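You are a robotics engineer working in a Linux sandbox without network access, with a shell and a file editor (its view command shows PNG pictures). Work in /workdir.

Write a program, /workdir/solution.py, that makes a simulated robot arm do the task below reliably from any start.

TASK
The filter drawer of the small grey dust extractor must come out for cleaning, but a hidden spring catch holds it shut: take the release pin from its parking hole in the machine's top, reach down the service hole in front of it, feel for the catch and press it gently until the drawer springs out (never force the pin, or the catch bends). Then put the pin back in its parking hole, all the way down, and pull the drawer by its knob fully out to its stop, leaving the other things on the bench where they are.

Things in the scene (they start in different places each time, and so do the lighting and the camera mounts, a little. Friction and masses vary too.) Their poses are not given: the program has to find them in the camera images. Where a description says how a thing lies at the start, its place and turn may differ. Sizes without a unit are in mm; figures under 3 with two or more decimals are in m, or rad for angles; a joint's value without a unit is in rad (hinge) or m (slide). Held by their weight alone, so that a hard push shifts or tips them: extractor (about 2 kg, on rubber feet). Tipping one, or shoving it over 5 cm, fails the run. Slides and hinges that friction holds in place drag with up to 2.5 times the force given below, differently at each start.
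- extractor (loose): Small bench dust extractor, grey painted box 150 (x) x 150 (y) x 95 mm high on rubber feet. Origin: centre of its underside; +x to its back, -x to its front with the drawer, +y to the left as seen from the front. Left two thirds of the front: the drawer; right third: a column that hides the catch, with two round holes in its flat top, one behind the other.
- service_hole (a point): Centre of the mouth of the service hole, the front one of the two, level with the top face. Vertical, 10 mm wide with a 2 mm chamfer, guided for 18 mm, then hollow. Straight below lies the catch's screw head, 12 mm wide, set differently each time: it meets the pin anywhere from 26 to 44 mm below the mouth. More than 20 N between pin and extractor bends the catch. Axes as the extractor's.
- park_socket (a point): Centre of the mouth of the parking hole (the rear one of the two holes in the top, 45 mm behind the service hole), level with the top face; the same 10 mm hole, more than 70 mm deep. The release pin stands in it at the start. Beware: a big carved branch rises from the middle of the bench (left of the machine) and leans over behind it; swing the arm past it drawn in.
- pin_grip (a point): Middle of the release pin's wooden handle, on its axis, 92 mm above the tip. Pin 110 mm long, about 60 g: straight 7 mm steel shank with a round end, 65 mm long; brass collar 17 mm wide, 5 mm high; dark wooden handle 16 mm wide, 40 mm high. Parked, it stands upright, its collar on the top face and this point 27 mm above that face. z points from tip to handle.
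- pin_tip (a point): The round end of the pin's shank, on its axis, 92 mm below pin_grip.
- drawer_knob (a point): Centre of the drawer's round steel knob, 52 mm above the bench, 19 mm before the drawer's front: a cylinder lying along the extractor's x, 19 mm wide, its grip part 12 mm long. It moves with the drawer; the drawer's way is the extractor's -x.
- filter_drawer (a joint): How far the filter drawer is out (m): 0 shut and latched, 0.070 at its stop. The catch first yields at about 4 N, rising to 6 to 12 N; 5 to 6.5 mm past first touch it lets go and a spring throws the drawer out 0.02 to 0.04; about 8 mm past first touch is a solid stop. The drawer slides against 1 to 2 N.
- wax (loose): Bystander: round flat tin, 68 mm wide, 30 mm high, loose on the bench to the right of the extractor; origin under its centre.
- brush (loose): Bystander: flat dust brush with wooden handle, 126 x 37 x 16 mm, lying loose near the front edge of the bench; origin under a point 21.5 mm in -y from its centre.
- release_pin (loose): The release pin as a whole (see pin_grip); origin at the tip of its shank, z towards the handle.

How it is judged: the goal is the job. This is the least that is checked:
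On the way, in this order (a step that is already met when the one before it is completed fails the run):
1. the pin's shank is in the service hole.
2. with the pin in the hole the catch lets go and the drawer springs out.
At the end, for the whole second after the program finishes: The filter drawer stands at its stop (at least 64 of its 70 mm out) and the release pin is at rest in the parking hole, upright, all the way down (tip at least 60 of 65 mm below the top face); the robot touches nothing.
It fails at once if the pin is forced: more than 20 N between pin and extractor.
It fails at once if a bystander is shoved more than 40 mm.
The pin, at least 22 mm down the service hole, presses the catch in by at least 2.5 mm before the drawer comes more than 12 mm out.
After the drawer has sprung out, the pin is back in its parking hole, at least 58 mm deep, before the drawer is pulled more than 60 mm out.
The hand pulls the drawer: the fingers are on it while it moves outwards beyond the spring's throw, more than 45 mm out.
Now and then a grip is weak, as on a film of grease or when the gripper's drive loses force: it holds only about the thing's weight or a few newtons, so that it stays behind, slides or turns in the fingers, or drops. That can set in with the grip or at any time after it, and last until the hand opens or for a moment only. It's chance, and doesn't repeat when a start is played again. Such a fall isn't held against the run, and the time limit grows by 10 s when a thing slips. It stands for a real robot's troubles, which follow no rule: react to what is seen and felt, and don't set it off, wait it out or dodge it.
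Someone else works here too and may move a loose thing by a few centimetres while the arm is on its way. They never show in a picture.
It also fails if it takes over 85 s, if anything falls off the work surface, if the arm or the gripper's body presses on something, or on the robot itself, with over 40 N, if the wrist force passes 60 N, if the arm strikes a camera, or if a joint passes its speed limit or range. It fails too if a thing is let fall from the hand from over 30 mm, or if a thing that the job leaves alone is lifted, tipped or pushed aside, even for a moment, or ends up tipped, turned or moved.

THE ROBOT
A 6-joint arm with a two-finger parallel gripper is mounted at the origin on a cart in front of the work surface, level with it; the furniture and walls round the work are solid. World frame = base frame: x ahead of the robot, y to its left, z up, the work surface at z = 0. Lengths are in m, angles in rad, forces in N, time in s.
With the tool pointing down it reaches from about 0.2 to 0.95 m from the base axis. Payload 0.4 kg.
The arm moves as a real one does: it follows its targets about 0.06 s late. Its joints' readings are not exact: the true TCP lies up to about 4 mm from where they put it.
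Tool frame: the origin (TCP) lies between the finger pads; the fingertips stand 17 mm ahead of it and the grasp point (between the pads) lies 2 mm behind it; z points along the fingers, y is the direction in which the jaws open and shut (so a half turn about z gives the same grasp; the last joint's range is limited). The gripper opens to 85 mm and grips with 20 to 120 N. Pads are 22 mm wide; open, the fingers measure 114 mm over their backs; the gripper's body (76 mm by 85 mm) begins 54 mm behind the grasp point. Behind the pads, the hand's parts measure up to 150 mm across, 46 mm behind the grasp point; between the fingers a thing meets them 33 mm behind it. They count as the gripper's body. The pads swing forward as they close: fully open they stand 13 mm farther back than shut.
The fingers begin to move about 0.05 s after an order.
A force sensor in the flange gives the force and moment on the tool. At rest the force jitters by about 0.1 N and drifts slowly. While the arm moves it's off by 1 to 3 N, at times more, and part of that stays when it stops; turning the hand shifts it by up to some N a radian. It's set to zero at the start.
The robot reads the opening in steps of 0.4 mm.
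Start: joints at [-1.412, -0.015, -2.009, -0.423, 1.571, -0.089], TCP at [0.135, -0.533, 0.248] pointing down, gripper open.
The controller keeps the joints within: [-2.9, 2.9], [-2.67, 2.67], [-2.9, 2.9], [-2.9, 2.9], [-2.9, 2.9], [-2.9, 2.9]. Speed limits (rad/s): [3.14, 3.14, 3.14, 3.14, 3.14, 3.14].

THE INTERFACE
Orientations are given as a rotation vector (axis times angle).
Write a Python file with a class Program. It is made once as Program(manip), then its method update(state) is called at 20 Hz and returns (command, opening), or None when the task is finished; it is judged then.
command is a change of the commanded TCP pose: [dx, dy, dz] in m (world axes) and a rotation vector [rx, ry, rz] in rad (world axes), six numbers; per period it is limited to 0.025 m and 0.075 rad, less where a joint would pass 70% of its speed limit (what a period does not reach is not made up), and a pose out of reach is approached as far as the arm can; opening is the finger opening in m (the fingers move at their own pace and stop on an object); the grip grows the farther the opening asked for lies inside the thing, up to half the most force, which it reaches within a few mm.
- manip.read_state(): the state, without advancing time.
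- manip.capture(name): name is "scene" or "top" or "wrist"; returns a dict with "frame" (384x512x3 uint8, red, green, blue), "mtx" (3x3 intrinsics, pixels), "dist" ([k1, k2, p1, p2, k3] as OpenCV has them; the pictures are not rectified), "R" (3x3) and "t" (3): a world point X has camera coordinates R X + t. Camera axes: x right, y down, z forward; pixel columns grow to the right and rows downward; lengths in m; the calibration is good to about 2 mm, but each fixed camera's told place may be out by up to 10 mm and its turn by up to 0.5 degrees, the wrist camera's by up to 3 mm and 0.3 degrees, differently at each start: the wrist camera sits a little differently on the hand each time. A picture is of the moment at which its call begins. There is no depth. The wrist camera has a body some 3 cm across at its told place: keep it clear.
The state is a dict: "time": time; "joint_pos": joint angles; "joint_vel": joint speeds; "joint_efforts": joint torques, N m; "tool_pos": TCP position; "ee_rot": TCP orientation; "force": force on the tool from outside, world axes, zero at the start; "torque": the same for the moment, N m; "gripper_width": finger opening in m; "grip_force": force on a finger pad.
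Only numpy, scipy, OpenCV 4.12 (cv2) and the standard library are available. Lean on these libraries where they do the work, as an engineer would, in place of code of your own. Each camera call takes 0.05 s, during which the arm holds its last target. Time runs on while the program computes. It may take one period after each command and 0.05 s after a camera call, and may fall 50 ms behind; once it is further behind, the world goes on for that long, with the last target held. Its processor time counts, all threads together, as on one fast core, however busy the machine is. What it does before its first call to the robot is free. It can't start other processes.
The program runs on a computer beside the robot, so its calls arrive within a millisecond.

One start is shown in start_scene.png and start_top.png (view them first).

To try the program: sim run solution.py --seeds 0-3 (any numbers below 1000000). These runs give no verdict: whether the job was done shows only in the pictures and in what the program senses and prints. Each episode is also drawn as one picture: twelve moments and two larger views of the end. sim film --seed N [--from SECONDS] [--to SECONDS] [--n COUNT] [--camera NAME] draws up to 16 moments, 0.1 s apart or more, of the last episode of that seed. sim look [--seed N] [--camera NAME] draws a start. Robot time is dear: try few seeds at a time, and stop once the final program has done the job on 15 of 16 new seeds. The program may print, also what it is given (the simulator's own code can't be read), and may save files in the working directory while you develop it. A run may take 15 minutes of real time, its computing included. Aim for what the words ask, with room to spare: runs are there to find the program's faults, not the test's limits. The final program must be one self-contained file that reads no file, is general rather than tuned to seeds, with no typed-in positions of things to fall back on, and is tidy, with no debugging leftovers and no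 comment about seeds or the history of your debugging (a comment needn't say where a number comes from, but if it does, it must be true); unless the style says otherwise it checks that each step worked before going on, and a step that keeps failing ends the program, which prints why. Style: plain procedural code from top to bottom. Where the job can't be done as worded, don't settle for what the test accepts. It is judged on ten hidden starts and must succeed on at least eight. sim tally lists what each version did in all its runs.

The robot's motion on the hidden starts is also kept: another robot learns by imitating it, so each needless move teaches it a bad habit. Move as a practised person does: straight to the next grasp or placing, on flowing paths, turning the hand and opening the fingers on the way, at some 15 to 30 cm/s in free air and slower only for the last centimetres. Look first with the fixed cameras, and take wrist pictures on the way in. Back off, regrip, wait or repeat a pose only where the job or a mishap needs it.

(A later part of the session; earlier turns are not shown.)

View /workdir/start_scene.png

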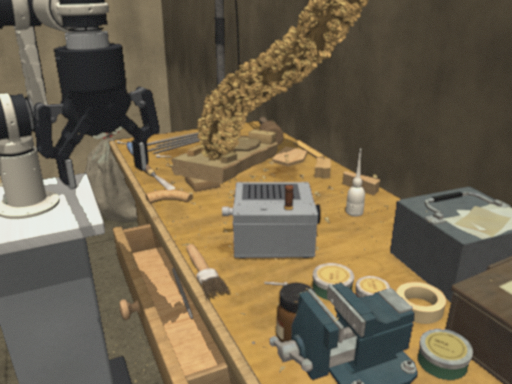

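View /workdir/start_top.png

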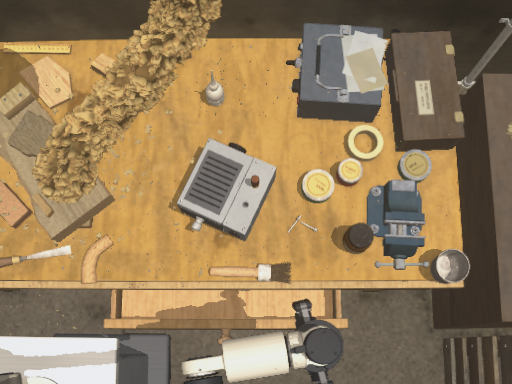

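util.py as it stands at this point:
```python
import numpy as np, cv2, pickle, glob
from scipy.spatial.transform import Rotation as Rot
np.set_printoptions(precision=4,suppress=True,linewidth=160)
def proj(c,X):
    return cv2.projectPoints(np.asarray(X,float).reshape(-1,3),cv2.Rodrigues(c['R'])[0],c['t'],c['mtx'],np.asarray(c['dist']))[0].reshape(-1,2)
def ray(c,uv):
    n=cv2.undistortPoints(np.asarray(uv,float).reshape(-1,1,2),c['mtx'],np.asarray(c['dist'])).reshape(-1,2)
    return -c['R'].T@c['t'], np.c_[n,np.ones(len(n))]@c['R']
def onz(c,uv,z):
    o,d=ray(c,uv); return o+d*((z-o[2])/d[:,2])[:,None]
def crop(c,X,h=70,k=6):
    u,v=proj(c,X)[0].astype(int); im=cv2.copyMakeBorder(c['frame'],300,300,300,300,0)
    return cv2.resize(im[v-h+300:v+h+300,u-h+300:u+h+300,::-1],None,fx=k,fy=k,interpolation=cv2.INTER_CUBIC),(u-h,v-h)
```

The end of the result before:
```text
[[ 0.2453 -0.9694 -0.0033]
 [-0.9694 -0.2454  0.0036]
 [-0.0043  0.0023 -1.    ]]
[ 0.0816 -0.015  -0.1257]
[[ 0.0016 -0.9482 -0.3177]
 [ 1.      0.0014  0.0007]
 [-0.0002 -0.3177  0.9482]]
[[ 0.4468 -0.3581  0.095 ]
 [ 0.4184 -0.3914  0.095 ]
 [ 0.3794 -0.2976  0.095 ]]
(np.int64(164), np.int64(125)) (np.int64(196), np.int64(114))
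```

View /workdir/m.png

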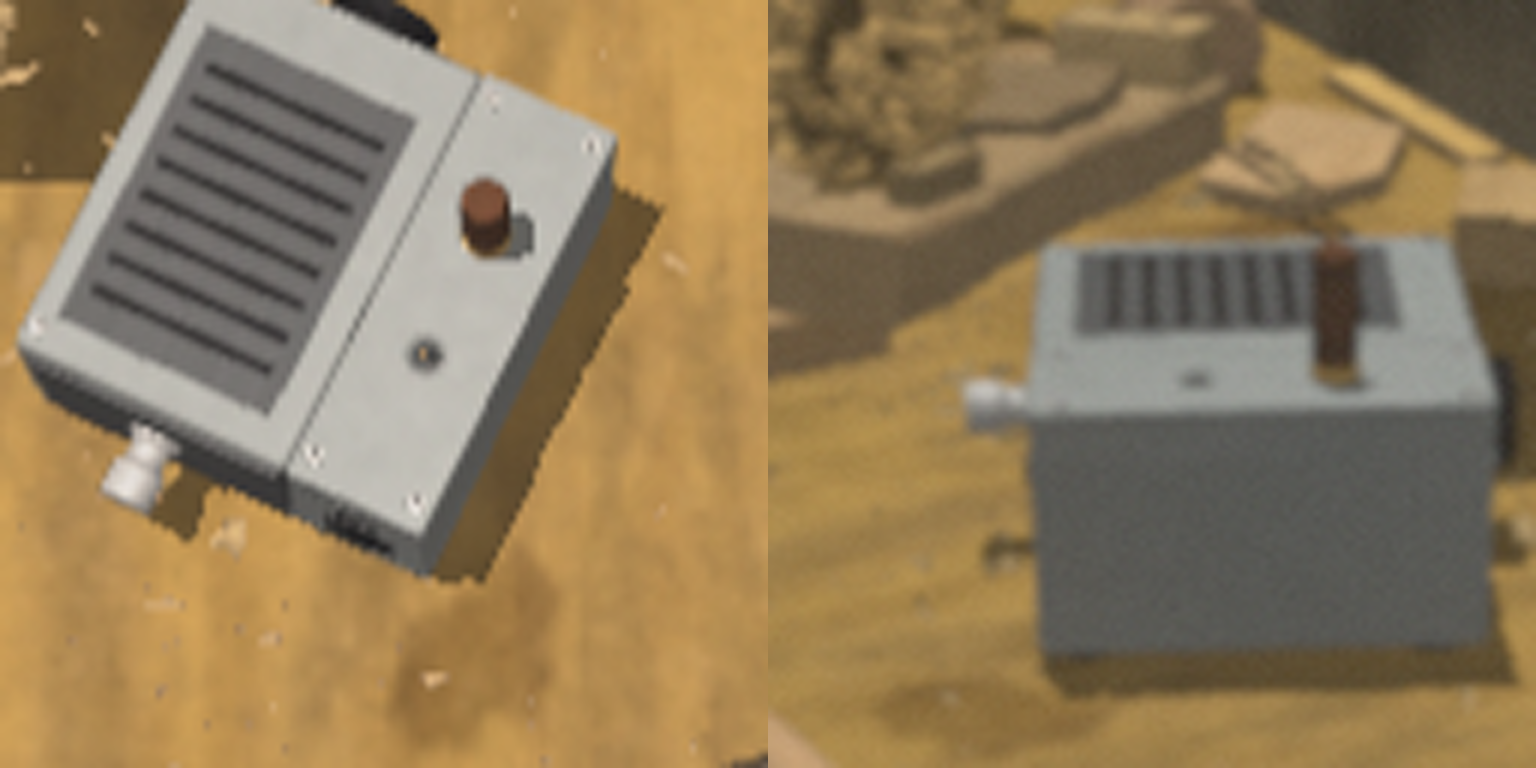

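```bash
cd /workdir; cat >> util.py <<'E'
def rect(c,p,yaw,half=.11,res=.00025):
    g=np.arange(-half,half+1e-9,res); x,y=np.meshgrid(g,-g)
    P=np.c_[x.ravel(),y.ravel(),0*x.ravel()]@Rot.from_euler('z',yaw).as_matrix().T+p
    q=P@c['R'].T+c['t']; n=q[:,:2]/q[:,2:]; n=n*(1+c['dist'][0]*(n**2).sum(1))[:,None]
    uv=(n@c['mtx'][:2,:2].T+c['mtx'][:2,2]).astype('f4').reshape(len(g),len(g),2)
    im=cv2.remap(c['frame'],uv,None,cv2.INTER_CUBIC)[...,::-1].copy()
    return im
def grid(im,half=.11,res=.00025):
    for v in np.arange(-100,101,10):
        k=int(round((v/1000+half)/res)); k2=int(round((-v/1000+half)/res))
        cv2.line(im,(k,0),(k,12),(0,0,255));cv2.putText(im,str(v),(k-12,24),0,.35,(0,0,255))
        cv2.line(im,(0,k2),(12,k2),(0,0,255));cv2.putText(im,str(v),(14,k2+4),0,.35,(0,0,255))
    return im
E
python3 -c "
from util import *
d=pickle.load(open(sorted(glob.glob('data/start*'))[1],'rb'))
uv=np.array([[20,338],[422,538],[616,136]])
P=onz(d['top'],(uv+.5)/6-.5+[164,125],.095);print(P,np.linalg.norm(np.diff(P,axis=0),axis=1))
c=(P[0]+P[2])/2;e=P[2]-P[1];yaw=np.arctan2(e[1],e[0]);print(c,np.degrees(yaw))
a=grid(rect(d['top'],c,yaw))
t=cv2.resize(d['top']['frame'][...,::-1],None,fx=1.15,fy=1.15)[:440,:589];s=cv2.resize(d['scene']['frame'][...,::-1],None,fx=1.15,fy=1.15)[:441,:589]
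cv2.imwrite('m.png',np.hstack([a,np.vstack([t,s])]))
# branch axis: top-view centreline against scene-view centreline
T=np.array([[70,170],[95,125],[130,85],[165,45],[185,10]]);S=np.array([[218,140],[225,105],[260,80],[300,55],[325,20],[340,0]])
Sd=np.vstack([np.linspace(S[i],S[i+1],30) for i in range(5)])
for u in T:
    b=min((np.linalg.norm(Sd-proj(d['scene'],onz(d['top'],u,z)),axis=1).min(),z) for z in np.arange(0,.7,.005));print(u,b,onz(d['top'],u,b[1]))
"
```

View /workdir/m.png

```text
[[ 0.4661 -0.2372  0.095 ]
 [ 0.3982 -0.3696  0.095 ]
 [ 0.5335 -0.4344  0.095 ]] [0.1489 0.15  ]
[ 0.4998 -0.3358  0.095 ] -25.56381386102763
[ 70 170] (np.float64(0.5982971526378232), np.float64(0.105)) [[ 0.4876 -0.0447  0.105 ]]
[ 95 125] (np.float64(0.2605615254797739), np.float64(0.22)) [[ 0.5432 -0.1191  0.22  ]]
[130  85] (np.float64(1.1041793308963703), np.float64(0.275)) [[ 0.5986 -0.1915  0.275 ]]
[165  45] (np.float64(0.2520240953268107), np.float64(0.355)) [[ 0.6374 -0.2627  0.355 ]]
[185  10] (np.float64(3.059696210962254), np.float64(0.41500000000000004)) [[ 0.6698 -0.3012  0.415 ]]
```

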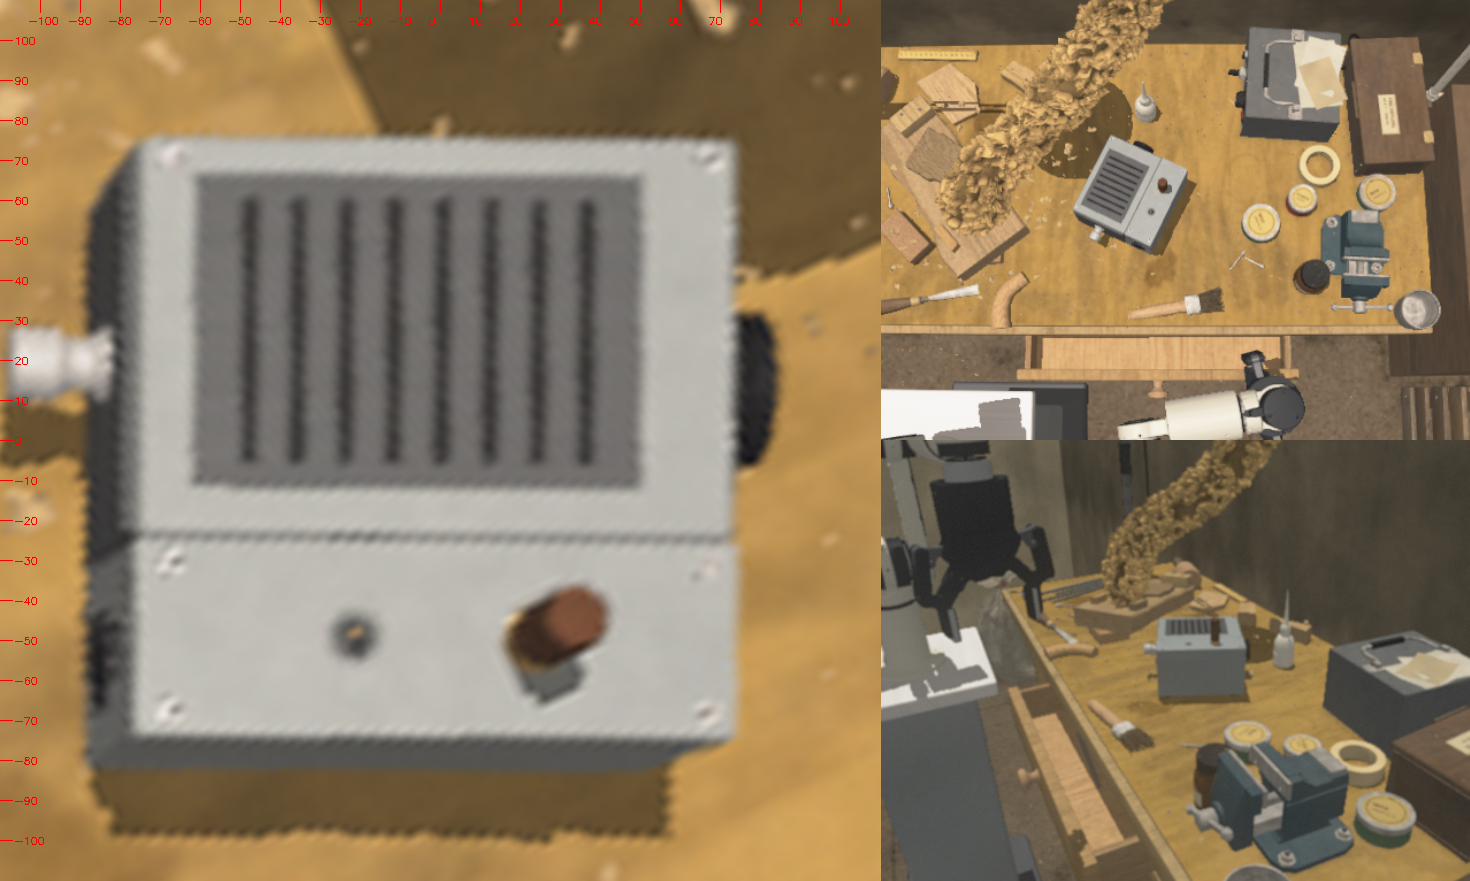

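```bash
cd /workdir; cat > probe2.py <<'E'
import numpy as np, pickle, time, cv2
from scipy.spatial.transform import Rotation as Rot
def project(c,P):
    q=P@c['R'].T+c['t']; n=q[...,:2]/q[...,2:]; n=n*(1+c['dist'][0]*(n**2).sum(-1,keepdims=True))
    return n@c['mtx'][:2,:2].T+c['mtx'][:2,2]
def face(x,y):
    v=np.full(x.shape,190.)
    v[(abs(x+.004)<.056)&(abs(y-.027)<.039)]=110
    v[(abs(x+.004)<.048)&(abs(y-.027)<.033)&(abs((x+.046+.006)%.012-.006)<.002)]=55
    v[np.hypot(x+.02,y+.05)<.006]=90
    v[np.hypot(x-.027,y+.049)<.009]=40
    v[(abs(x)>.075)|(abs(y)>.075)]=70
    return v
def coarse(c):
    r=.003
    x,y=np.meshgrid(np.arange(.25,.75,r),np.arange(-.65,-.1,r))
    uv=project(c,np.dstack([x,y,0*x+.095])).astype('f4')
    im=cv2.remap(np.ascontiguousarray(c['frame'][...,2]),uv,None,1).astype('f4')
    g=np.arange(-38,39)*r;a,b=np.meshgrid(g,g);best=(-1,)
    for yaw in np.radians(np.arange(-50,20,2)):
        cs,sn=np.cos(yaw),np.sin(yaw)
        t=cv2.GaussianBlur(face(cs*a+sn*b,-sn*a+cs*b).astype('f4'),(0,0),.7)
        _,m,_,l=cv2.minMaxLoc(cv2.matchTemplate(im,t,cv2.TM_CCOEFF_NORMED))
        if m>best[0]:best=(m,np.array([x[0,l[0]+38],y[l[1]+38,0],.095]),yaw)
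    return best
def down(yaw): return Rot.from_euler('z',yaw)*Rot.from_euler('x',np.pi)
class Program:
    def __init__(s,m): s.m=m; s.g=s.run(); s.log=[]; s.pics=[]
    def update(s,st):
        s.st=st; s.log.append(st); return next(s.g,None)
    def snap(s,tag,*names):
        for n in names:
            st=s.m.read_state(); s.pics.append((tag,n,st,s.m.capture(n)))
    def go(s,p,R,w,T):
        p0,R0=s.p,s.R; rv=(R*R0.inv()).as_rotvec(); n=int(T/.05)
        for k in range(1,n+1):
            u=k/n;u=u*u*(3-2*u); q=p0+(p-p0)*u; Q=Rot.from_rotvec(rv*u)*R0
            cmd=np.r_[q-s.p,(Q*s.R.inv()).as_rotvec()]; s.p,s.R=q,Q
            yield cmd,w
        for k in range(6): yield np.zeros(6),w
    def run(s):
        s.p=s.st['tool_pos'].copy(); s.R=Rot.from_rotvec(s.st['ee_rot'])
        s.snap('start','top','scene','wrist')
        m,c,yaw=coarse(s.pics[0][3]);print(m,c,np.degrees(yaw))
        E=Rot.from_euler('z',yaw); R=down(yaw-np.pi/2)
        for tag,off,w,T in [('a',[.0,-.16,.14],.085,1.8),('b',[.025,-.08,.12],.045,.7),('c',[.025,-.05,.10],.045,.5),('d',[.025,-.05,.07],.045,.4),('e',[.025,-.05,.07],.016,.3),('f',[.025,-.05,.07],.0,.3)]:
            yield from s.go(c+E.apply(off),R,w,T); s.snap(tag,'wrist')
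            print(tag,s.st['tool_pos']-s.p,(Rot.from_rotvec(s.st['ee_rot'])*s.R.inv()).as_rotvec(),s.st['force'],s.st['joint_pos'],s.st['gripper_width'])
        s.snap('f','scene','top')
        yield from s.go(c+E.apply([-.124,.024,.07]),down(yaw),.045,1.5); s.snap('k','wrist','scene')
        pickle.dump((c,yaw,s.log,s.pics),open(f'/workdir/data/p2_{c[0]:.3f}_{c[1]:.3f}.pkl','wb'))
E
sim run probe2.py --seeds 0-1; python3 -c "
from util import *
f=sorted(glob.glob('data/p2*'));print(f)
c,yaw,log,pics=pickle.load(open(f[-1],'rb'))
I=[p[3]['frame'][...,::-1] for p in pics[2:]]
cv2.imwrite('m.png',np.vstack([np.hstack(I[i:i+3]) for i in (1,4,7)]))"
```

View /workdir/m.png

```text
seed 0: ran (9.4 s)
  peaks (forces smoothed over 0.04 s; joint_speed as a share of its limit): {'wrist_N': 1.9, 'joint_speed': 0.47}
  printed:
    0.9219390153884888 [ 0.499 -0.335  0.095] -26.0
    a [ 0.00105225 -0.00029283  0.00116516] [-0.00587104 -0.00015601  0.00020779] [ 3.67970103 -1.95032683 -0.56421912] [-0.91457539  0.21860536 -1.78345053 -0.43600678  1.56733836  1.10979055] 0.085083
    b [ 0.00118363 -0.00015911  0.00070232] [-0.00524744  0.00010644  0.00111456] [ 4.48482173 -2.83584305  0.16598253] [-0.78392547  0.2382323  -1.81216225 -0.48323002  1.56700725  1.23953501] 0.044875
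    c [0.00126029 0.00030666 0.00042787] [-0.00494856  0.00023741  0.00184305] [ 3.90727316e+00 -2.25145981e+00  1.54221269e-03] [-0.73840206  0.24738742 -1.85486652 -0.53461648  1.56697976  1.28433078] 0.044875
    d [ 1.62531843e-04 -8.58101234e-04 -5.94675266e-05] [-0.00437625  0.00065973 -0.00072426] [ 4.13614222 -2.74938887 -0.09755185] [-0.74097338  0.28923604 -1.88509078 -0.60599642  1.56712126  1.28432828] 0.044875
    e [ 0.00016886 -0.00080598 -0.00010875] [-0.00414439  0.00059512 -0.00072124] [ 3.65154351 -2.39486487 -0.10868927] [-0.74097262  0.28926207 -1.8851447  -0.60596759  1.56733599  1.28432648] 0.016155
    f [ 0.00031888 -0.00060828 -0.00011439] [-0.00413089  0.00059787 -0.0003362 ] [ 3.76587597 -2.57906331 -0.15427916] [-0.74058463  0.28926391 -1.8851527  -0.60596564  1.56734364  1.28432945] 0.0
seed 1: ran (9.4 s)
  peaks (forces smoothed over 0.04 s; joint_speed as a share of its limit): {'wrist_N': 1.87, 'joint_speed': 0.49}
  printed:
    0.8905356526374817 [ 0.49  -0.308  0.095] -12.000000000000002
    a [ 0.00084232 -0.00042777  0.00107545] [-0.00628385 -0.00042544  0.00024376] [-1.87499723 -0.57226982 -0.25635931] [-0.86741045  0.2382891  -1.75943608 -0.43199693  1.56705701  0.91257215] 0.085083
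    b [ 0.0010248  -0.00020348  0.00076093] [-0.00562361 -0.00067373  0.00113404] [-1.30156456 -0.31003877 -0.3419316 ] [-0.74177462  0.21994766 -1.83508063 -0.48853009  1.56710782  1.03731925] 0.044875
    c [0.00099929 0.00012052 0.0005685 ] [-6.15028621e-03  6.66901362e-06  1.93329093e-03] [-2.29202541 -0.26178907 -0.63381222] [-0.69928679  0.21662967 -1.89349288 -0.54328447  1.56608905  1.07900643] 0.044875
    d [ 0.00010901 -0.0009513   0.00053583] [-0.00473886 -0.00116006 -0.00089042] [-1.71823487 -0.41910765  0.51881259] [-0.70211934  0.25884087 -1.9240963  -0.61608579  1.56792579  1.07900126] 0.044875
    e [ 0.00011655 -0.000906    0.00034112] [-0.0043746  -0.00104194 -0.0008903 ] [-2.06445695 -0.55181278  0.69300998] [-0.70211978  0.25913767 -1.92411354 -0.61607448  1.56812775  1.07900153] 0.016155
    f [ 0.00038234 -0.00053343  0.00033854] [-0.0043772  -0.00103403 -0.00015231] [-2.21770386 -0.31358166  0.64417278] [-0.70138068  0.2591388  -1.92411694 -0.61607366  1.56811931  1.07900263] 0.0
seed 0 drawn, picture: /workdir/pics/film_4_0.png
seed 1 drawn, picture: /workdir/pics/film_4_1.png
2 run
['data/p2_0.490_-0.308.pkl', 'data/p2_0.499_-0.335.pkl']
```

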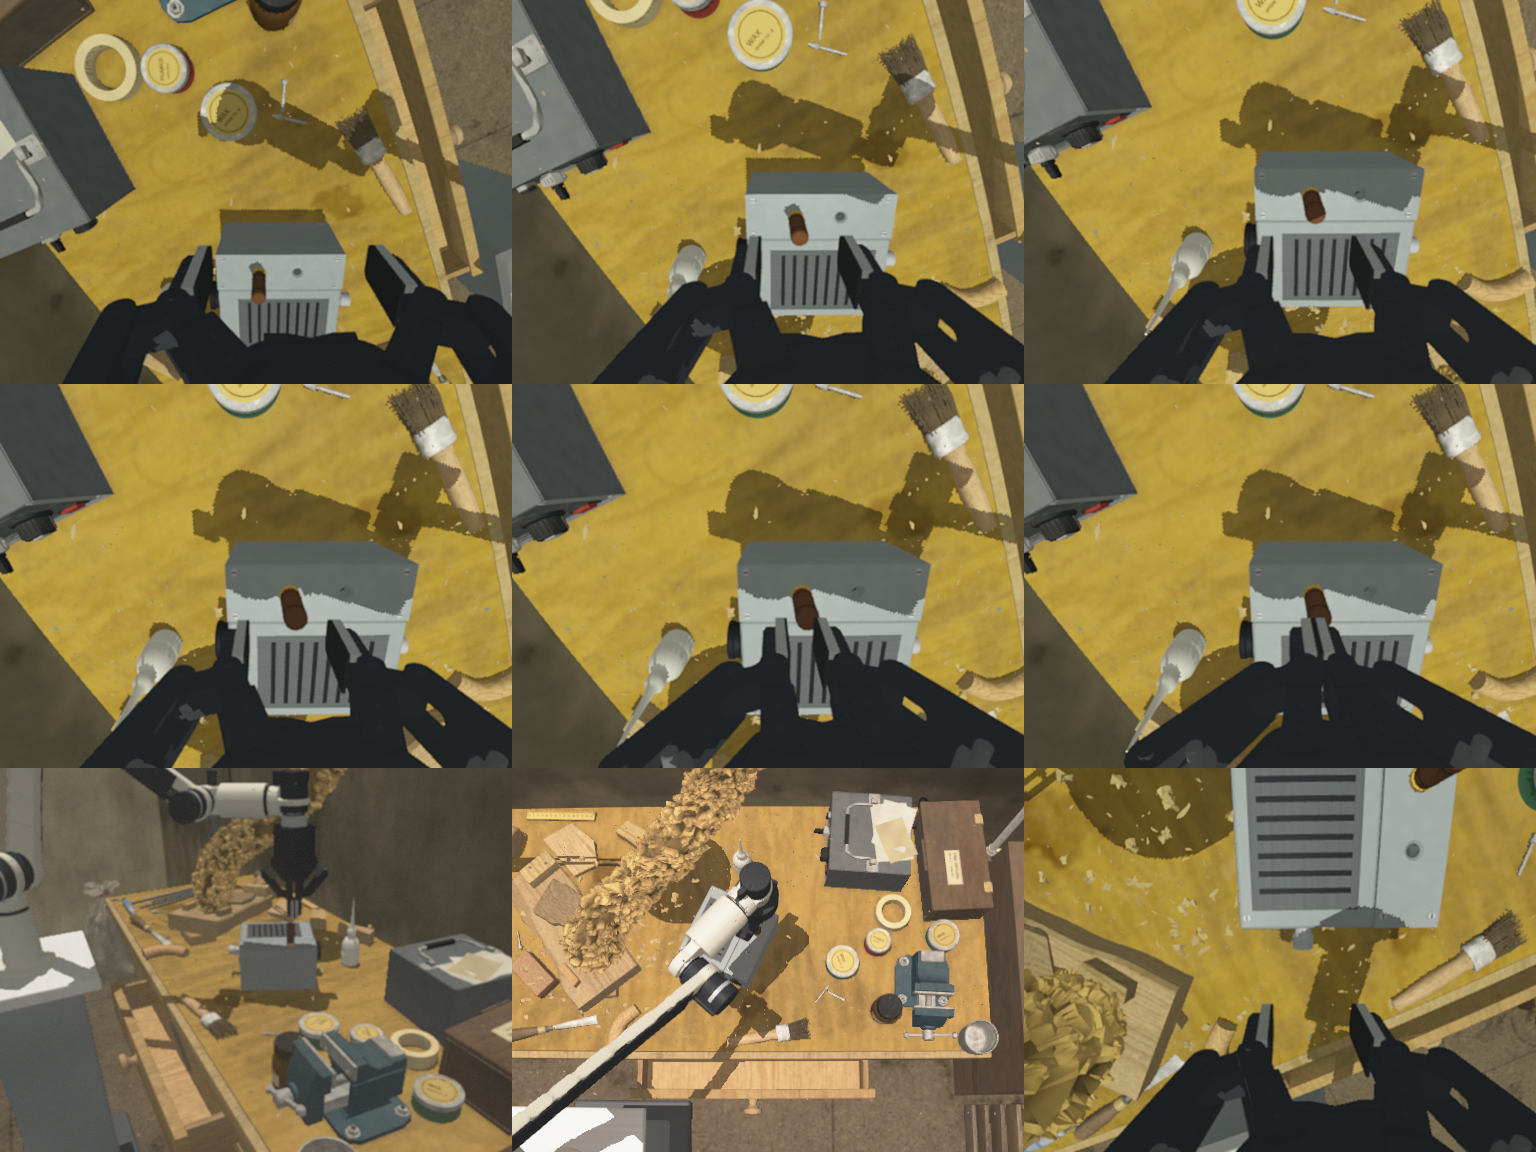

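```bash
cd /workdir; python3 -c "
from util import *
rows=[]
for f in sorted(glob.glob('data/p2*')):
  c,yaw,log,pics=pickle.load(open(f,'rb'))
  for i in (2,3):
    tag,n,s,cam=pics[i]
    R=Rot.from_rotvec(s['ee_rot']).as_matrix(); w=s['gripper_width']
    im=cv2.resize(cam['frame'][225:335,140:440,::-1],None,fx=2.6*2,fy=2.6*2,interpolation=cv2.INTER_CUBIC)
    im=(255*(im/255.)**.6).astype('u1')
    for sg in (-1,1):
      P=np.array([[x,sg*w/2,z] for x,z in [(-.011,-.033),(-.011,.004),(.011,.004),(.011,-.033)]])@R.T+s['tool_pos']
      for u in (proj(cam,P)-[140,225]+.5)*5.2: cv2.circle(im,tuple(u.astype(int)),3,(0,0,255),-1)
    rows.append(im[:400])
cv2.imwrite('m.png',np.vstack(rows[:3]))
c,yaw,log,pics=pickle.load(open(f,'rb'))
cv2.imwrite('m2.png',np.hstack([grid(rect(pics[i][3],c,yaw)) for i in (4,11)]))
"
```

View /workdir/m.png

View /workdir/m2.png

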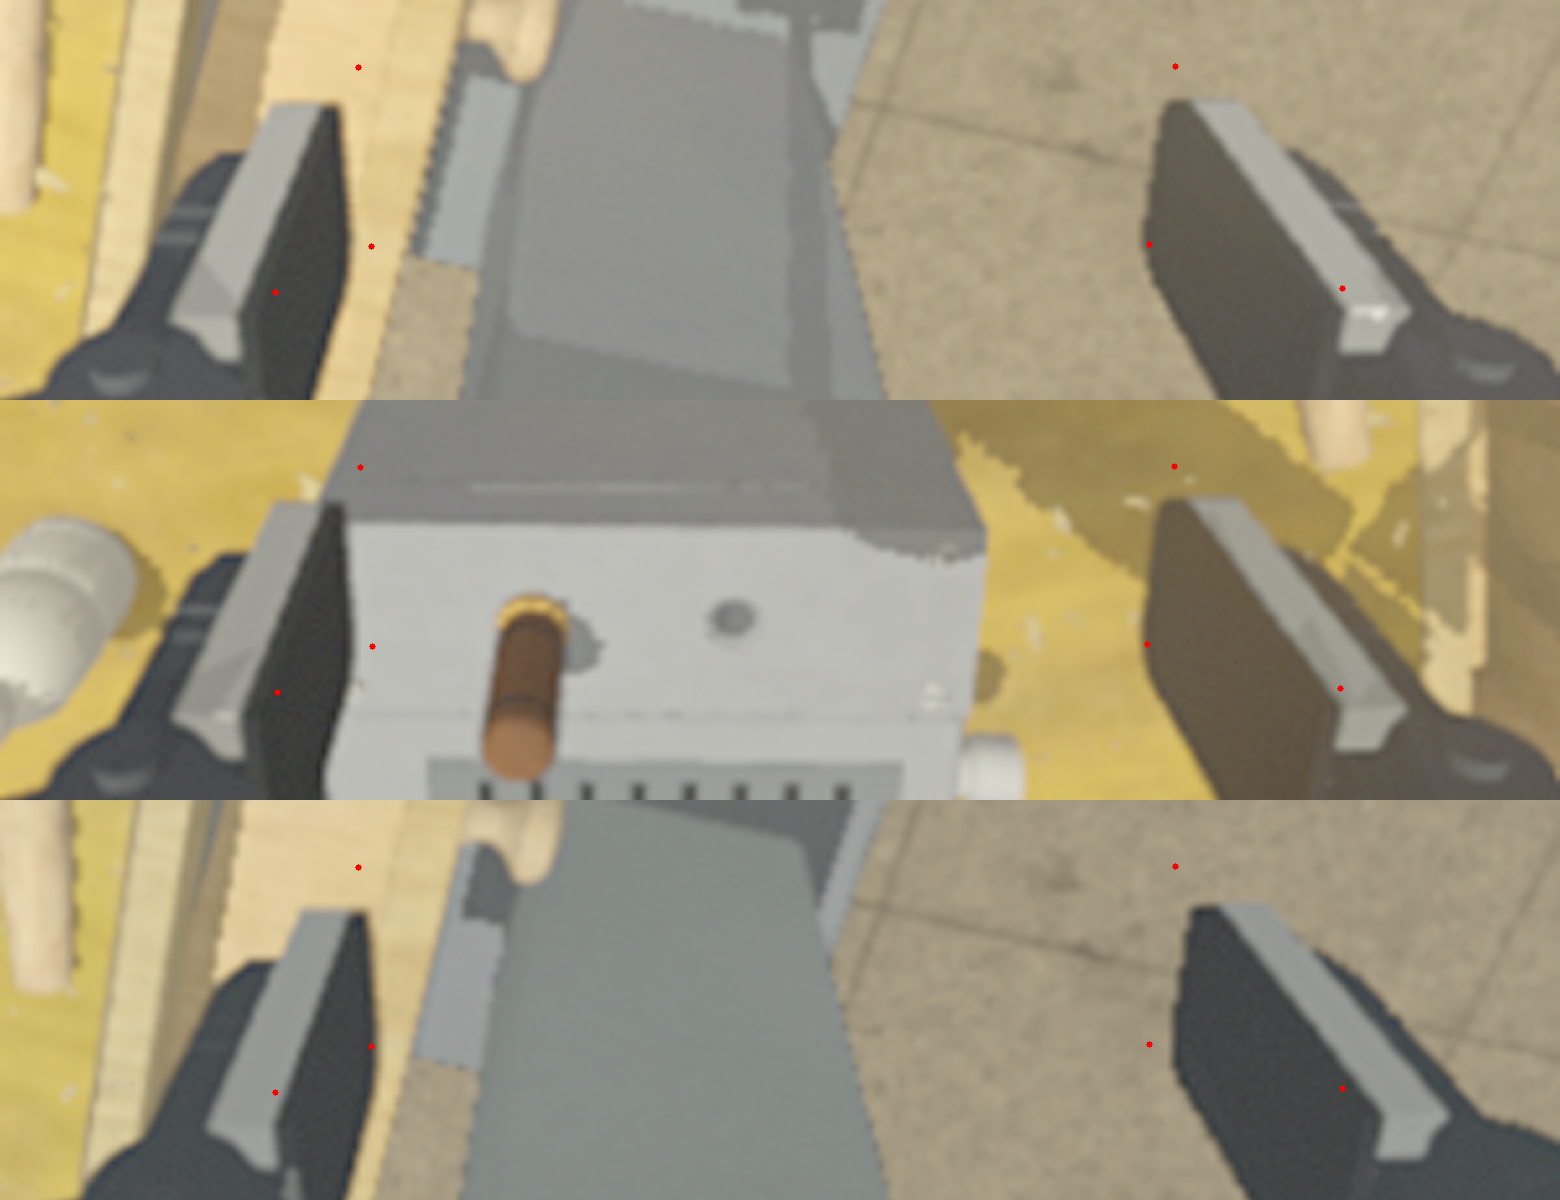

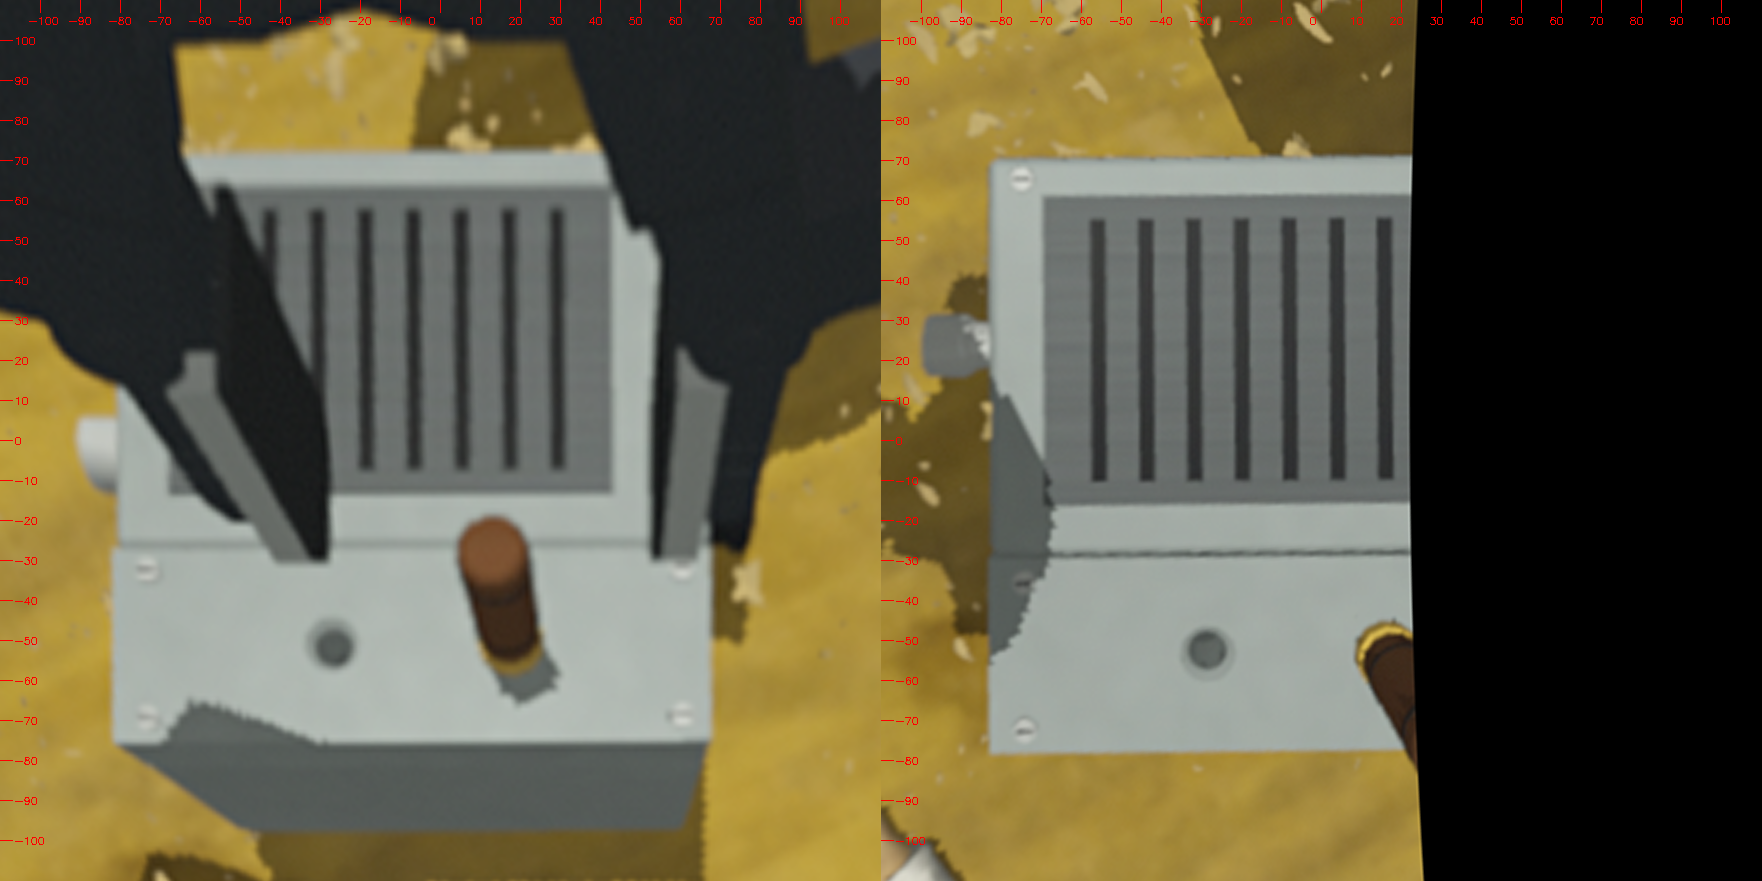

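```bash
cd /workdir; mkdir -p looks; for s in $(seq 10 39); do f=$(sim look --seed $s --camera wrist | awk '{print $2}'); mv $f looks/w$s.png; done; python3 -c "
from util import *
I=[cv2.imread(f) for f in sorted(glob.glob('looks/w*'))]
T=[cv2.resize(i[230:310,150:430],None,fx=1.4,fy=1.4) for i in I[:28]]
cv2.imwrite('m.png',np.vstack([np.hstack(T[i:i+4]) for i in range(0,28,4)]))"
```

View /workdir/m.png

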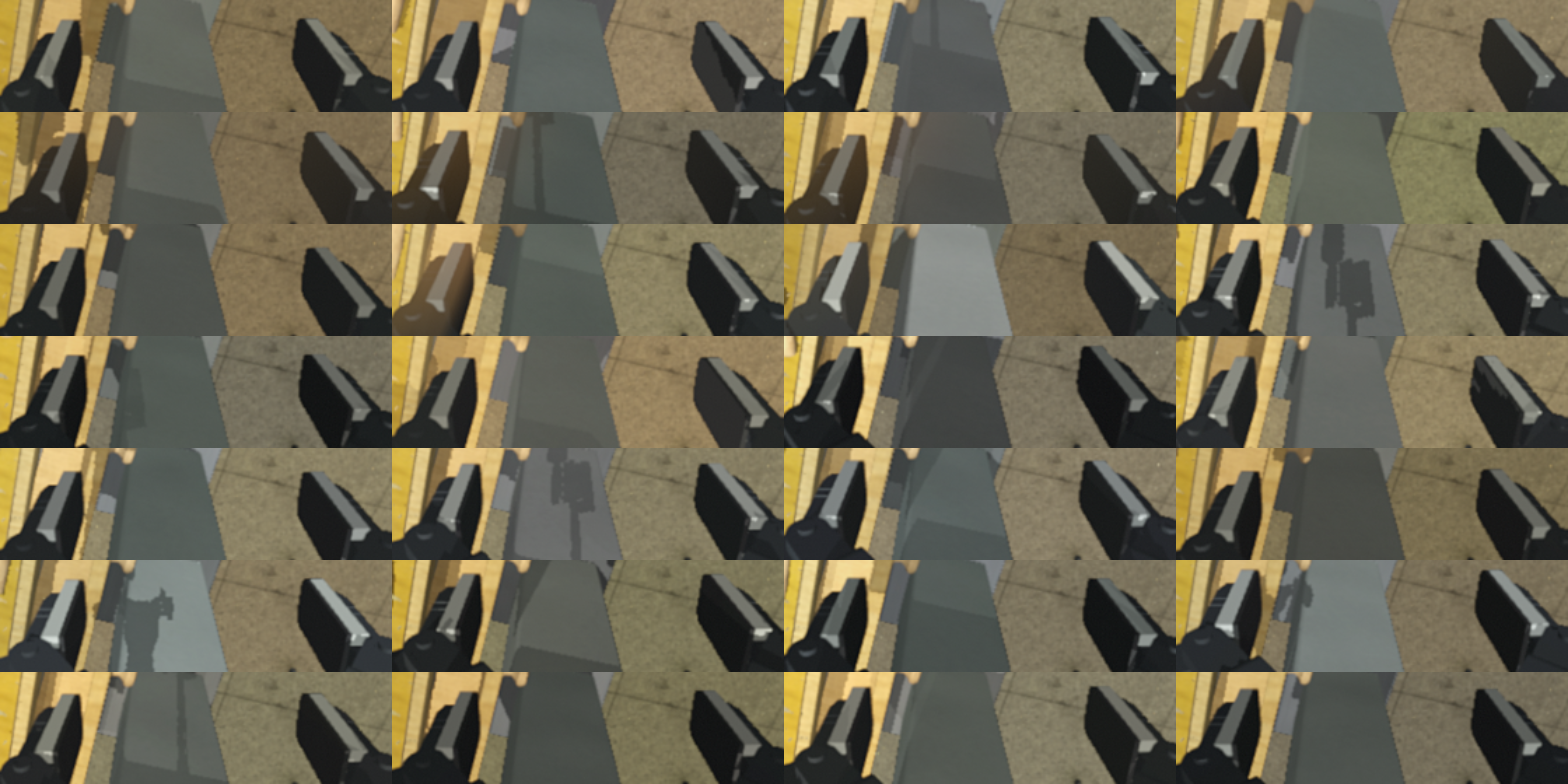

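```bash
cd /workdir; cat > vis.py <<'E'
import cv2
import numpy as np
from scipy.optimize import least_squares
from scipy.spatial.transform import Rotation as Rot
TOP=.095
GREY, BLUE = 0, 1
def project(cam, points):
    q = points @ cam["R"].T + cam["t"]
    n = q[..., :2] / q[..., 2:]
    n = n * (1 + cam["dist"][0] * (n ** 2).sum(-1, keepdims=True))
    return n @ cam["mtx"][:2, :2].T + cam["mtx"][:2, 2]
def centre(cam): return -cam["R"].T @ cam["t"]
def turn(yaw):
    c,s=np.cos(yaw),np.sin(yaw); return np.array([[c,-s,0],[s,c,0],[0,0,1]])
def edge(a, b, up, channel=GREY, gap=2.5):
    a,b=np.array(a,float),np.array(b,float); L=np.linalg.norm(b-a); n=max(2,int(L/gap))
    p=a+np.outer((np.arange(n)+.5)/n,b-a)
    return np.c_[p/1000,np.tile(np.r_[(b-a)/L,up,channel],(n,1))]
def channels(cam):
    f=cam['frame'].astype(np.float32)
    return np.dstack([f.mean(2),f[...,2]-f[...,0]])
def find_edges(cam,img,P,T,U,ch,reach,floor=.04):
    uv=project(cam,P); t=project(cam,P+1e-3*T)-uv
    n=np.c_[-t[:,1],t[:,0]]/np.linalg.norm(t,axis=1,keepdims=True)
    n*=np.sign(((project(cam,P+1e-3*U)-uv)*n).sum(1))[:,None]
    s=np.arange(-reach-1,reach+1.01,.25)
    at=(uv[:,None]+s[:,None]*n[:,None]).astype(np.float32)
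    prof=cv2.remap(img,at,None,cv2.INTER_CUBIC)
    v=prof[np.arange(len(P)),:,ch]
    v=cv2.GaussianBlur(v,(9,1),2)
    rise=(v[:,4:]-v[:,:-4]); s=s[2:-2]
    k=rise.argmax(1); i=np.arange(len(P))
    ok=(k>1)&(k<len(s)-2)&(rise[i,k]>floor*(prof[i,k+2,0]+20))
    k=np.clip(k,1,len(s)-2); a,b,c=rise[i,k-1],rise[i,k],rise[i,k+1]
    d=s[k]+.125*(a-c)/np.minimum(a-2*b+c,-1e-6)
    return uv+d[:,None]*n,n,ok
def fit_edges(cam,img,model,place,x0,reaches,prior):
    x=np.array(x0,float)
    for reach in reaches:
        R,p=place(x)
        at,n,ok=find_edges(cam,img,model[:,:3]@R.T+p,model[:,3:6]@R.T,model[:,6:9]@R.T,model[:,9].astype(int),reach)
        def miss(x):
            R,p=place(x); return ((project(cam,model[:,:3]@R.T+p)-at)*n).sum(1)
        x=least_squares(lambda x:np.r_[miss(x)[ok],(x-x0)/prior],x,loss='cauchy',f_scale=reach/6,x_scale=prior,max_nfev=8).x
    r=miss(x)
    return x,np.mean(ok&(abs(r)<.7)),r,ok
E
cat > padfit.py <<'E'
from util import *
from vis import *
d=pickle.load(open(sorted(glob.glob('data/start*'))[1],'rb'))
s=d['state'];R=Rot.from_rotvec(s['ee_rot']).as_matrix();c=d['wrist']
cam=dict(c,R=c['R']@R,t=c['R']@s['tool_pos']+c['t'])
print(centre(cam))
def model(w=42.7,tip=-1,far=-11,near=11,thick=2.0):
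    E=[]
    for g in(-1,1):
        E+=[edge((-8,g*w,tip),(8,g*w,tip),(0,0,1),gap=1),edge((far,g*w,tip-4),(far,g*w,tip-30),(-1,0,0),gap=1.5),
            edge((near,g*(w+thick),tip-4),(near,g*(w+thick),tip-30),(0,g,0),gap=1.5),
            edge((near,g*(w+.3),tip),(near,g*(w+2.3),tip),(0,0,1),gap=.5)]
    return E
E=model();M=np.vstack(E);idx=np.cumsum([0]+[len(e) for e in E])
X=[];RR=[];ims=[]
for f in sorted(glob.glob('looks/w*')):
    cam['frame']=cv2.imread(f)[...,::-1]
    x,q,r,ok=fit_edges(cam,channels(cam),M,lambda x:(np.eye(3),x),np.zeros(3),(8,4,2),np.full(3,.005))
    rr=[np.median(r[a:b][ok[a:b]]) for a,b in zip(idx,idx[1:])];RR.append(rr);X.append(x)
    print(f,x*1000,round(q,2),np.round(rr,2))
    im=cv2.resize(cam['frame'][225:335,140:440,::-1],None,fx=5.2,fy=5.2,interpolation=cv2.INTER_CUBIC)
    for u in (project(cam,M[:,:3]+x)-[140,225]+.5)*5.2: cv2.circle(im,tuple(u.astype(int)),2,(0,0,255),-1)
    ims.append(im[50:500])
print(np.mean(X,0)*1000,np.std(X,0)*1000,np.nanmedian(RR,0))
cv2.imwrite('m.png',np.vstack(ims[:2]))
E
python3 padfit.py; python3 -c "
from util import *
c,yaw,log,pics=pickle.load(open(sorted(glob.glob('data/p2*'))[1],'rb'))
for s in log[25:112:2]: print(round(s['time'],2),s['tool_pos']*1000,s['force'],s['gripper_width'])"
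```

View /workdir/m.png

```text
[ 0.0816 -0.015  -0.1257]
looks/w10.png [-2.4807 -1.4694  5.2563] 0.59 [-0.07  0.38  1.02  2.33 -0.02  1.34  0.02  1.61]
looks/w11.png [-3.4219  1.3573  4.7033] 0.61 [ 0.22  1.05  0.39  1.62 -0.19  1.22 -0.06  1.6 ]
looks/w12.png [0.4272 0.1201 1.9191] 0.59 [-0.01  0.42  1.24  2.25 -0.02  1.35  0.06  2.23]
looks/w13.png [-1.0202  2.0723  2.7498] 0.61 [ 0.24  0.98  0.27  1.88 -0.13  1.2  -0.01  1.7 ]
looks/w14.png [-2.1527  1.3046  3.8118] 0.74 [ 0.33  0.57  0.41  1.91 -0.21  1.06 -0.    1.73]
looks/w15.png [-0.1507 -2.246   2.1202] 0.65 [ 0.07  0.5   0.67  2.17 -0.07  1.23  0.01  2.2 ]
looks/w16.png [-2.3703  0.0077  2.3035] 0.62 [ 0.13  0.82  0.36  1.86 -0.22  1.07 -0.02  1.9 ]
looks/w17.png [0.7483 0.0191 1.54  ] 0.57 [ 0.16  1.22  0.26  1.21 -0.53  1.2  -0.01  1.58]
looks/w18.png [-2.7113  1.0524  1.8719] 0.6 [ 0.38  1.21  0.21  1.77 -0.25  1.15  0.01  1.93]
looks/w19.png [-1.8919 -1.0162  3.753 ] 0.59 [ 0.12  1.18  0.17  1.43 -0.19  1.18  0.    1.24]
looks/w20.png [-0.857   0.8052  3.2008] 0.6 [ 0.35  0.96  0.2   1.89 -0.09  1.26 -0.03  1.37]
looks/w21.png [0.0331 0.586  2.8079] 0.6 [ 0.18  0.99  0.52  1.75 -0.24  1.42 -0.04  1.56]
looks/w22.png [-1.7484  0.7816  4.7084] 0.6 [-0.04  0.39  1.04  2.37  0.01  1.37  0.06  2.25]
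looks/w23.png [-1.404   0.7383  1.3136] 0.59 [ 0.09  0.84  0.64  2.   -0.18  1.15 -0.01  1.71]
looks/w24.png [ 1.713  -1.9552  4.731 ] 0.58 [ 0.    0.25  1.34  2.46 -0.03  1.41  0.05  2.1 ]
looks/w25.png [-2.0904 -1.3438  3.803 ] 0.53 [ 0.2   0.71  0.8   2.01 -0.14  1.39  0.    1.85]
looks/w26.png [-3.2976 -0.0706  2.9556] 0.61 [ 0.27  1.06  0.47  1.67 -0.25  1.23 -0.02  2.03]
looks/w27.png [-0.7     2.1702  4.7565] 0.57 [ 0.03  0.56  0.88  2.15 -0.15  1.42  0.02  2.09]
looks/w28.png [ 0.2621 -0.8306  4.7105] 0.6 [ 0.14  0.9   0.56  1.58 -0.15  1.33 -0.01  1.6 ]
looks/w29.png [-2.0144  0.6746  2.511 ] 0.6 [ 0.03  0.14  1.23   nan -0.06  1.39  0.04  1.9 ]
looks/w30.png [-2.4536  0.4233  4.9621] 0.59 [-0.05  0.28  1.31  2.32 -0.04  1.47  0.04  1.45]
looks/w31.png [0.4388 2.6498 3.4451] 0.62 [ 0.21  1.12  0.36  1.43 -0.18  1.25 -0.04  1.7 ]
looks/w32.png [-0.5639  0.0169  2.5071] 0.47 [ 0.08  0.81  0.87  1.88 -0.14  1.3   0.04  2.1 ]
looks/w33.png [1.5481 0.5788 4.4693] 0.61 [ 0.14  0.85  0.52  1.43 -0.23  1.29 -0.01  1.6 ]
looks/w34.png [-2.8195 -0.653   2.9579] 0.58 [ 0.16  1.1   0.28  1.51 -0.35  1.42 -0.06  0.97]
looks/w35.png [-2.449   0.9577  5.7669] 0.57 [-0.    0.16  1.29  2.25 -0.08  1.39  0.02  2.07]
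looks/w36.png [-0.3759  1.4469  5.1195] 0.59 [-0.03  0.31  1.32  2.24 -0.04  1.37  0.02  1.99]
looks/w37.png [-1.8629 -0.2742  5.4961] 0.61 [ 0.14  0.85  0.55  1.74 -0.16  1.23 -0.04  1.82]
looks/w38.png [-2.2024  0.9956  3.0337] 0.63 [ 0.08  0.78  0.6   2.08 -0.16  1.14  0.03  1.95]
looks/w39.png [0.4824 1.6913 3.9856] 0.59 [-0.01  0.26  1.05  2.29 -0.09  1.4   0.04  2.18]
[-1.1795  0.353   3.5757] [1.4052 1.1831 1.2477] [ 0.1243  0.8135  0.5801  1.8889 -0.1525  1.2947  0.0009  1.8354]
1.4 [ 352.5483 -492.6884  240.9774] [ 3.1241 -0.1217 -0.6065] 0.085083
1.5 [ 374.2593 -488.415   240.2237] [ 3.4567 -0.6624 -0.2545] 0.085083
1.6 [ 393.2839 -484.9041  239.6767] [ 3.8423 -0.9738 -0.4634] 0.085083
1.7 [ 408.889  -482.1678  239.2431] [ 3.9297 -2.3284 -0.2108] 0.085083
1.8 [ 420.7345 -479.9162  238.7213] [ 4.1187 -2.351  -0.3726] 0.085083
1.9 [ 428.2212 -478.614   238.3046] [ 4.9086 -2.3808 -0.1296] 0.085083
2.0 [ 430.5753 -478.4594  237.4593] [ 4.439  -2.2396 -0.2771] 0.085083
2.1 [ 430.1737 -478.8621  236.745 ] [ 3.8438 -2.37   -0.5327] 0.085083
2.2 [ 429.9073 -479.0954  236.3248] [ 3.7502 -2.0759 -0.6232] 0.085083
2.35 [ 429.8714 -479.1524  235.9337] [ 3.8931 -2.3854 -0.3135] 0.085083
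2.45 [ 430.3349 -478.8435  235.6211] [ 1.2826 -3.7134 -0.5366] 0.072877
2.55 [ 440.6874 -469.5184  233.8151] [ 3.8158 -3.3256  0.0743] 0.058517
2.65 [ 453.7696 -455.1134  228.5351] [ 4.1975 -2.7215 -0.4581] 0.045233999999999996
2.75 [ 467.662 -439.788  223.142] [ 4.2574 -2.0305 -0.804 ] 0.044875
2.85 [ 481.7136 -424.4067  218.7378] [8.6708 1.0682 0.1518] 0.044875
2.95 [ 487.9335 -417.4369  216.082 ] [ 5.1563 -1.4278  0.1815] 0.044875
3.05 [ 488.5844 -416.8383  215.6571] [ 4.6766 -2.5301 -0.3553] 0.044875
3.15 [ 487.9393 -417.6015  215.6983] [ 4.4807 -2.8261 -0.8963] 0.044875
3.25 [ 487.5838 -418.0219  215.7023] [ 4.4848 -2.8358  0.166 ] 0.044875
3.4 [ 487.1215 -418.4061  215.3526] [ 3.8731 -2.6785  0.4303] 0.044875
3.5 [ 487.3609 -416.0952  212.0285] [ 3.8445 -2.9227 -0.1651] 0.044875
3.6 [ 491.5595 -407.5781  205.98  ] [ 3.4523 -2.9638 -1.1108] 0.044875
3.7 [ 496.1768 -398.5945  199.9521] [ 4.0918 -2.7589 -0.2626] 0.044875
3.8 [ 501.3575 -390.0413  195.9442] [ 7.7809  1.3061 -0.1712] 0.044875
3.9 [ 501.5384 -389.6492  195.3695] [ 4.0587 -3.0535 -0.2421] 0.044875
4.0 [ 501.0639 -390.2881  195.4205] [ 3.3619 -2.0151 -0.0264] 0.044875
4.1 [ 500.8116 -390.5923  195.4279] [ 3.9073 -2.2515  0.0015] 0.044875
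4.25 [ 500.9515 -391.4407  194.9479] [ 4.7088 -2.6063  1.1984] 0.044875
4.35 [ 500.8888 -391.8093  187.5822] [ 4.1547 -3.3488 -0.3608] 0.044875
4.45 [ 500.1766 -391.5077  175.5668] [ 4.5112 -2.2642 -0.8576] 0.044875
4.55 [ 499.6219 -391.2578  166.4344] [ 4.4772 -1.791  -1.1568] 0.044875
4.65 [ 499.6399 -391.6022  164.7984] [ 4.0867 -2.4173 -0.2237] 0.044875
4.75 [ 499.6831 -391.7727  164.9219] [ 4.0138 -2.7293  0.3583] 0.044875
4.85 [ 499.7138 -391.7571  164.9405] [ 4.1361 -2.7494 -0.0976] 0.044875
5.0 [ 499.6991 -391.7123  164.8762] [ 3.8019 -2.2197 -0.3989] 0.039131
5.1 [ 499.7157 -391.7151  164.8974] [ 3.869  -2.4686 -0.4585] 0.024053
5.2 [ 499.7253 -391.7171  164.9136] [ 3.5524 -2.5851 -0.3681] 0.016155
5.3 [ 499.7303 -391.7157  164.9163] [ 3.9555 -2.3377 -0.3639] 0.016155
5.4 [ 499.7253 -391.7116  164.9059] [ 3.6132 -2.2059 -0.4264] 0.016155
5.55 [ 499.7237 -391.7078  164.9001] [ 3.8384 -2.5584  0.1518] 0.016155
5.65 [ 499.7271 -391.7091  164.9056] [ 3.496  -2.2904 -0.0118] 0.002513
5.75 [ 499.7274 -391.7098  164.9053] [ 3.8317 -2.558  -0.321 ] 0.0
5.85 [ 499.7319 -391.6951  164.8968] [ 3.7381 -2.4721 -0.2834] 0.0
5.95 [ 499.809  -391.5908  164.8904] [ 4.0769 -2.6478 -0.3178] 0.0
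numpy/_core/fromnumeric.py:3860: RuntimeWarning: Mean of empty slice.
  return _methods._mean(a, axis=axis, dtype=dtype,
numpy/_core/_methods.py:144: RuntimeWarning: invalid value encountered in scalar divide
  ret = ret.dtype.type(ret / rcount)
```

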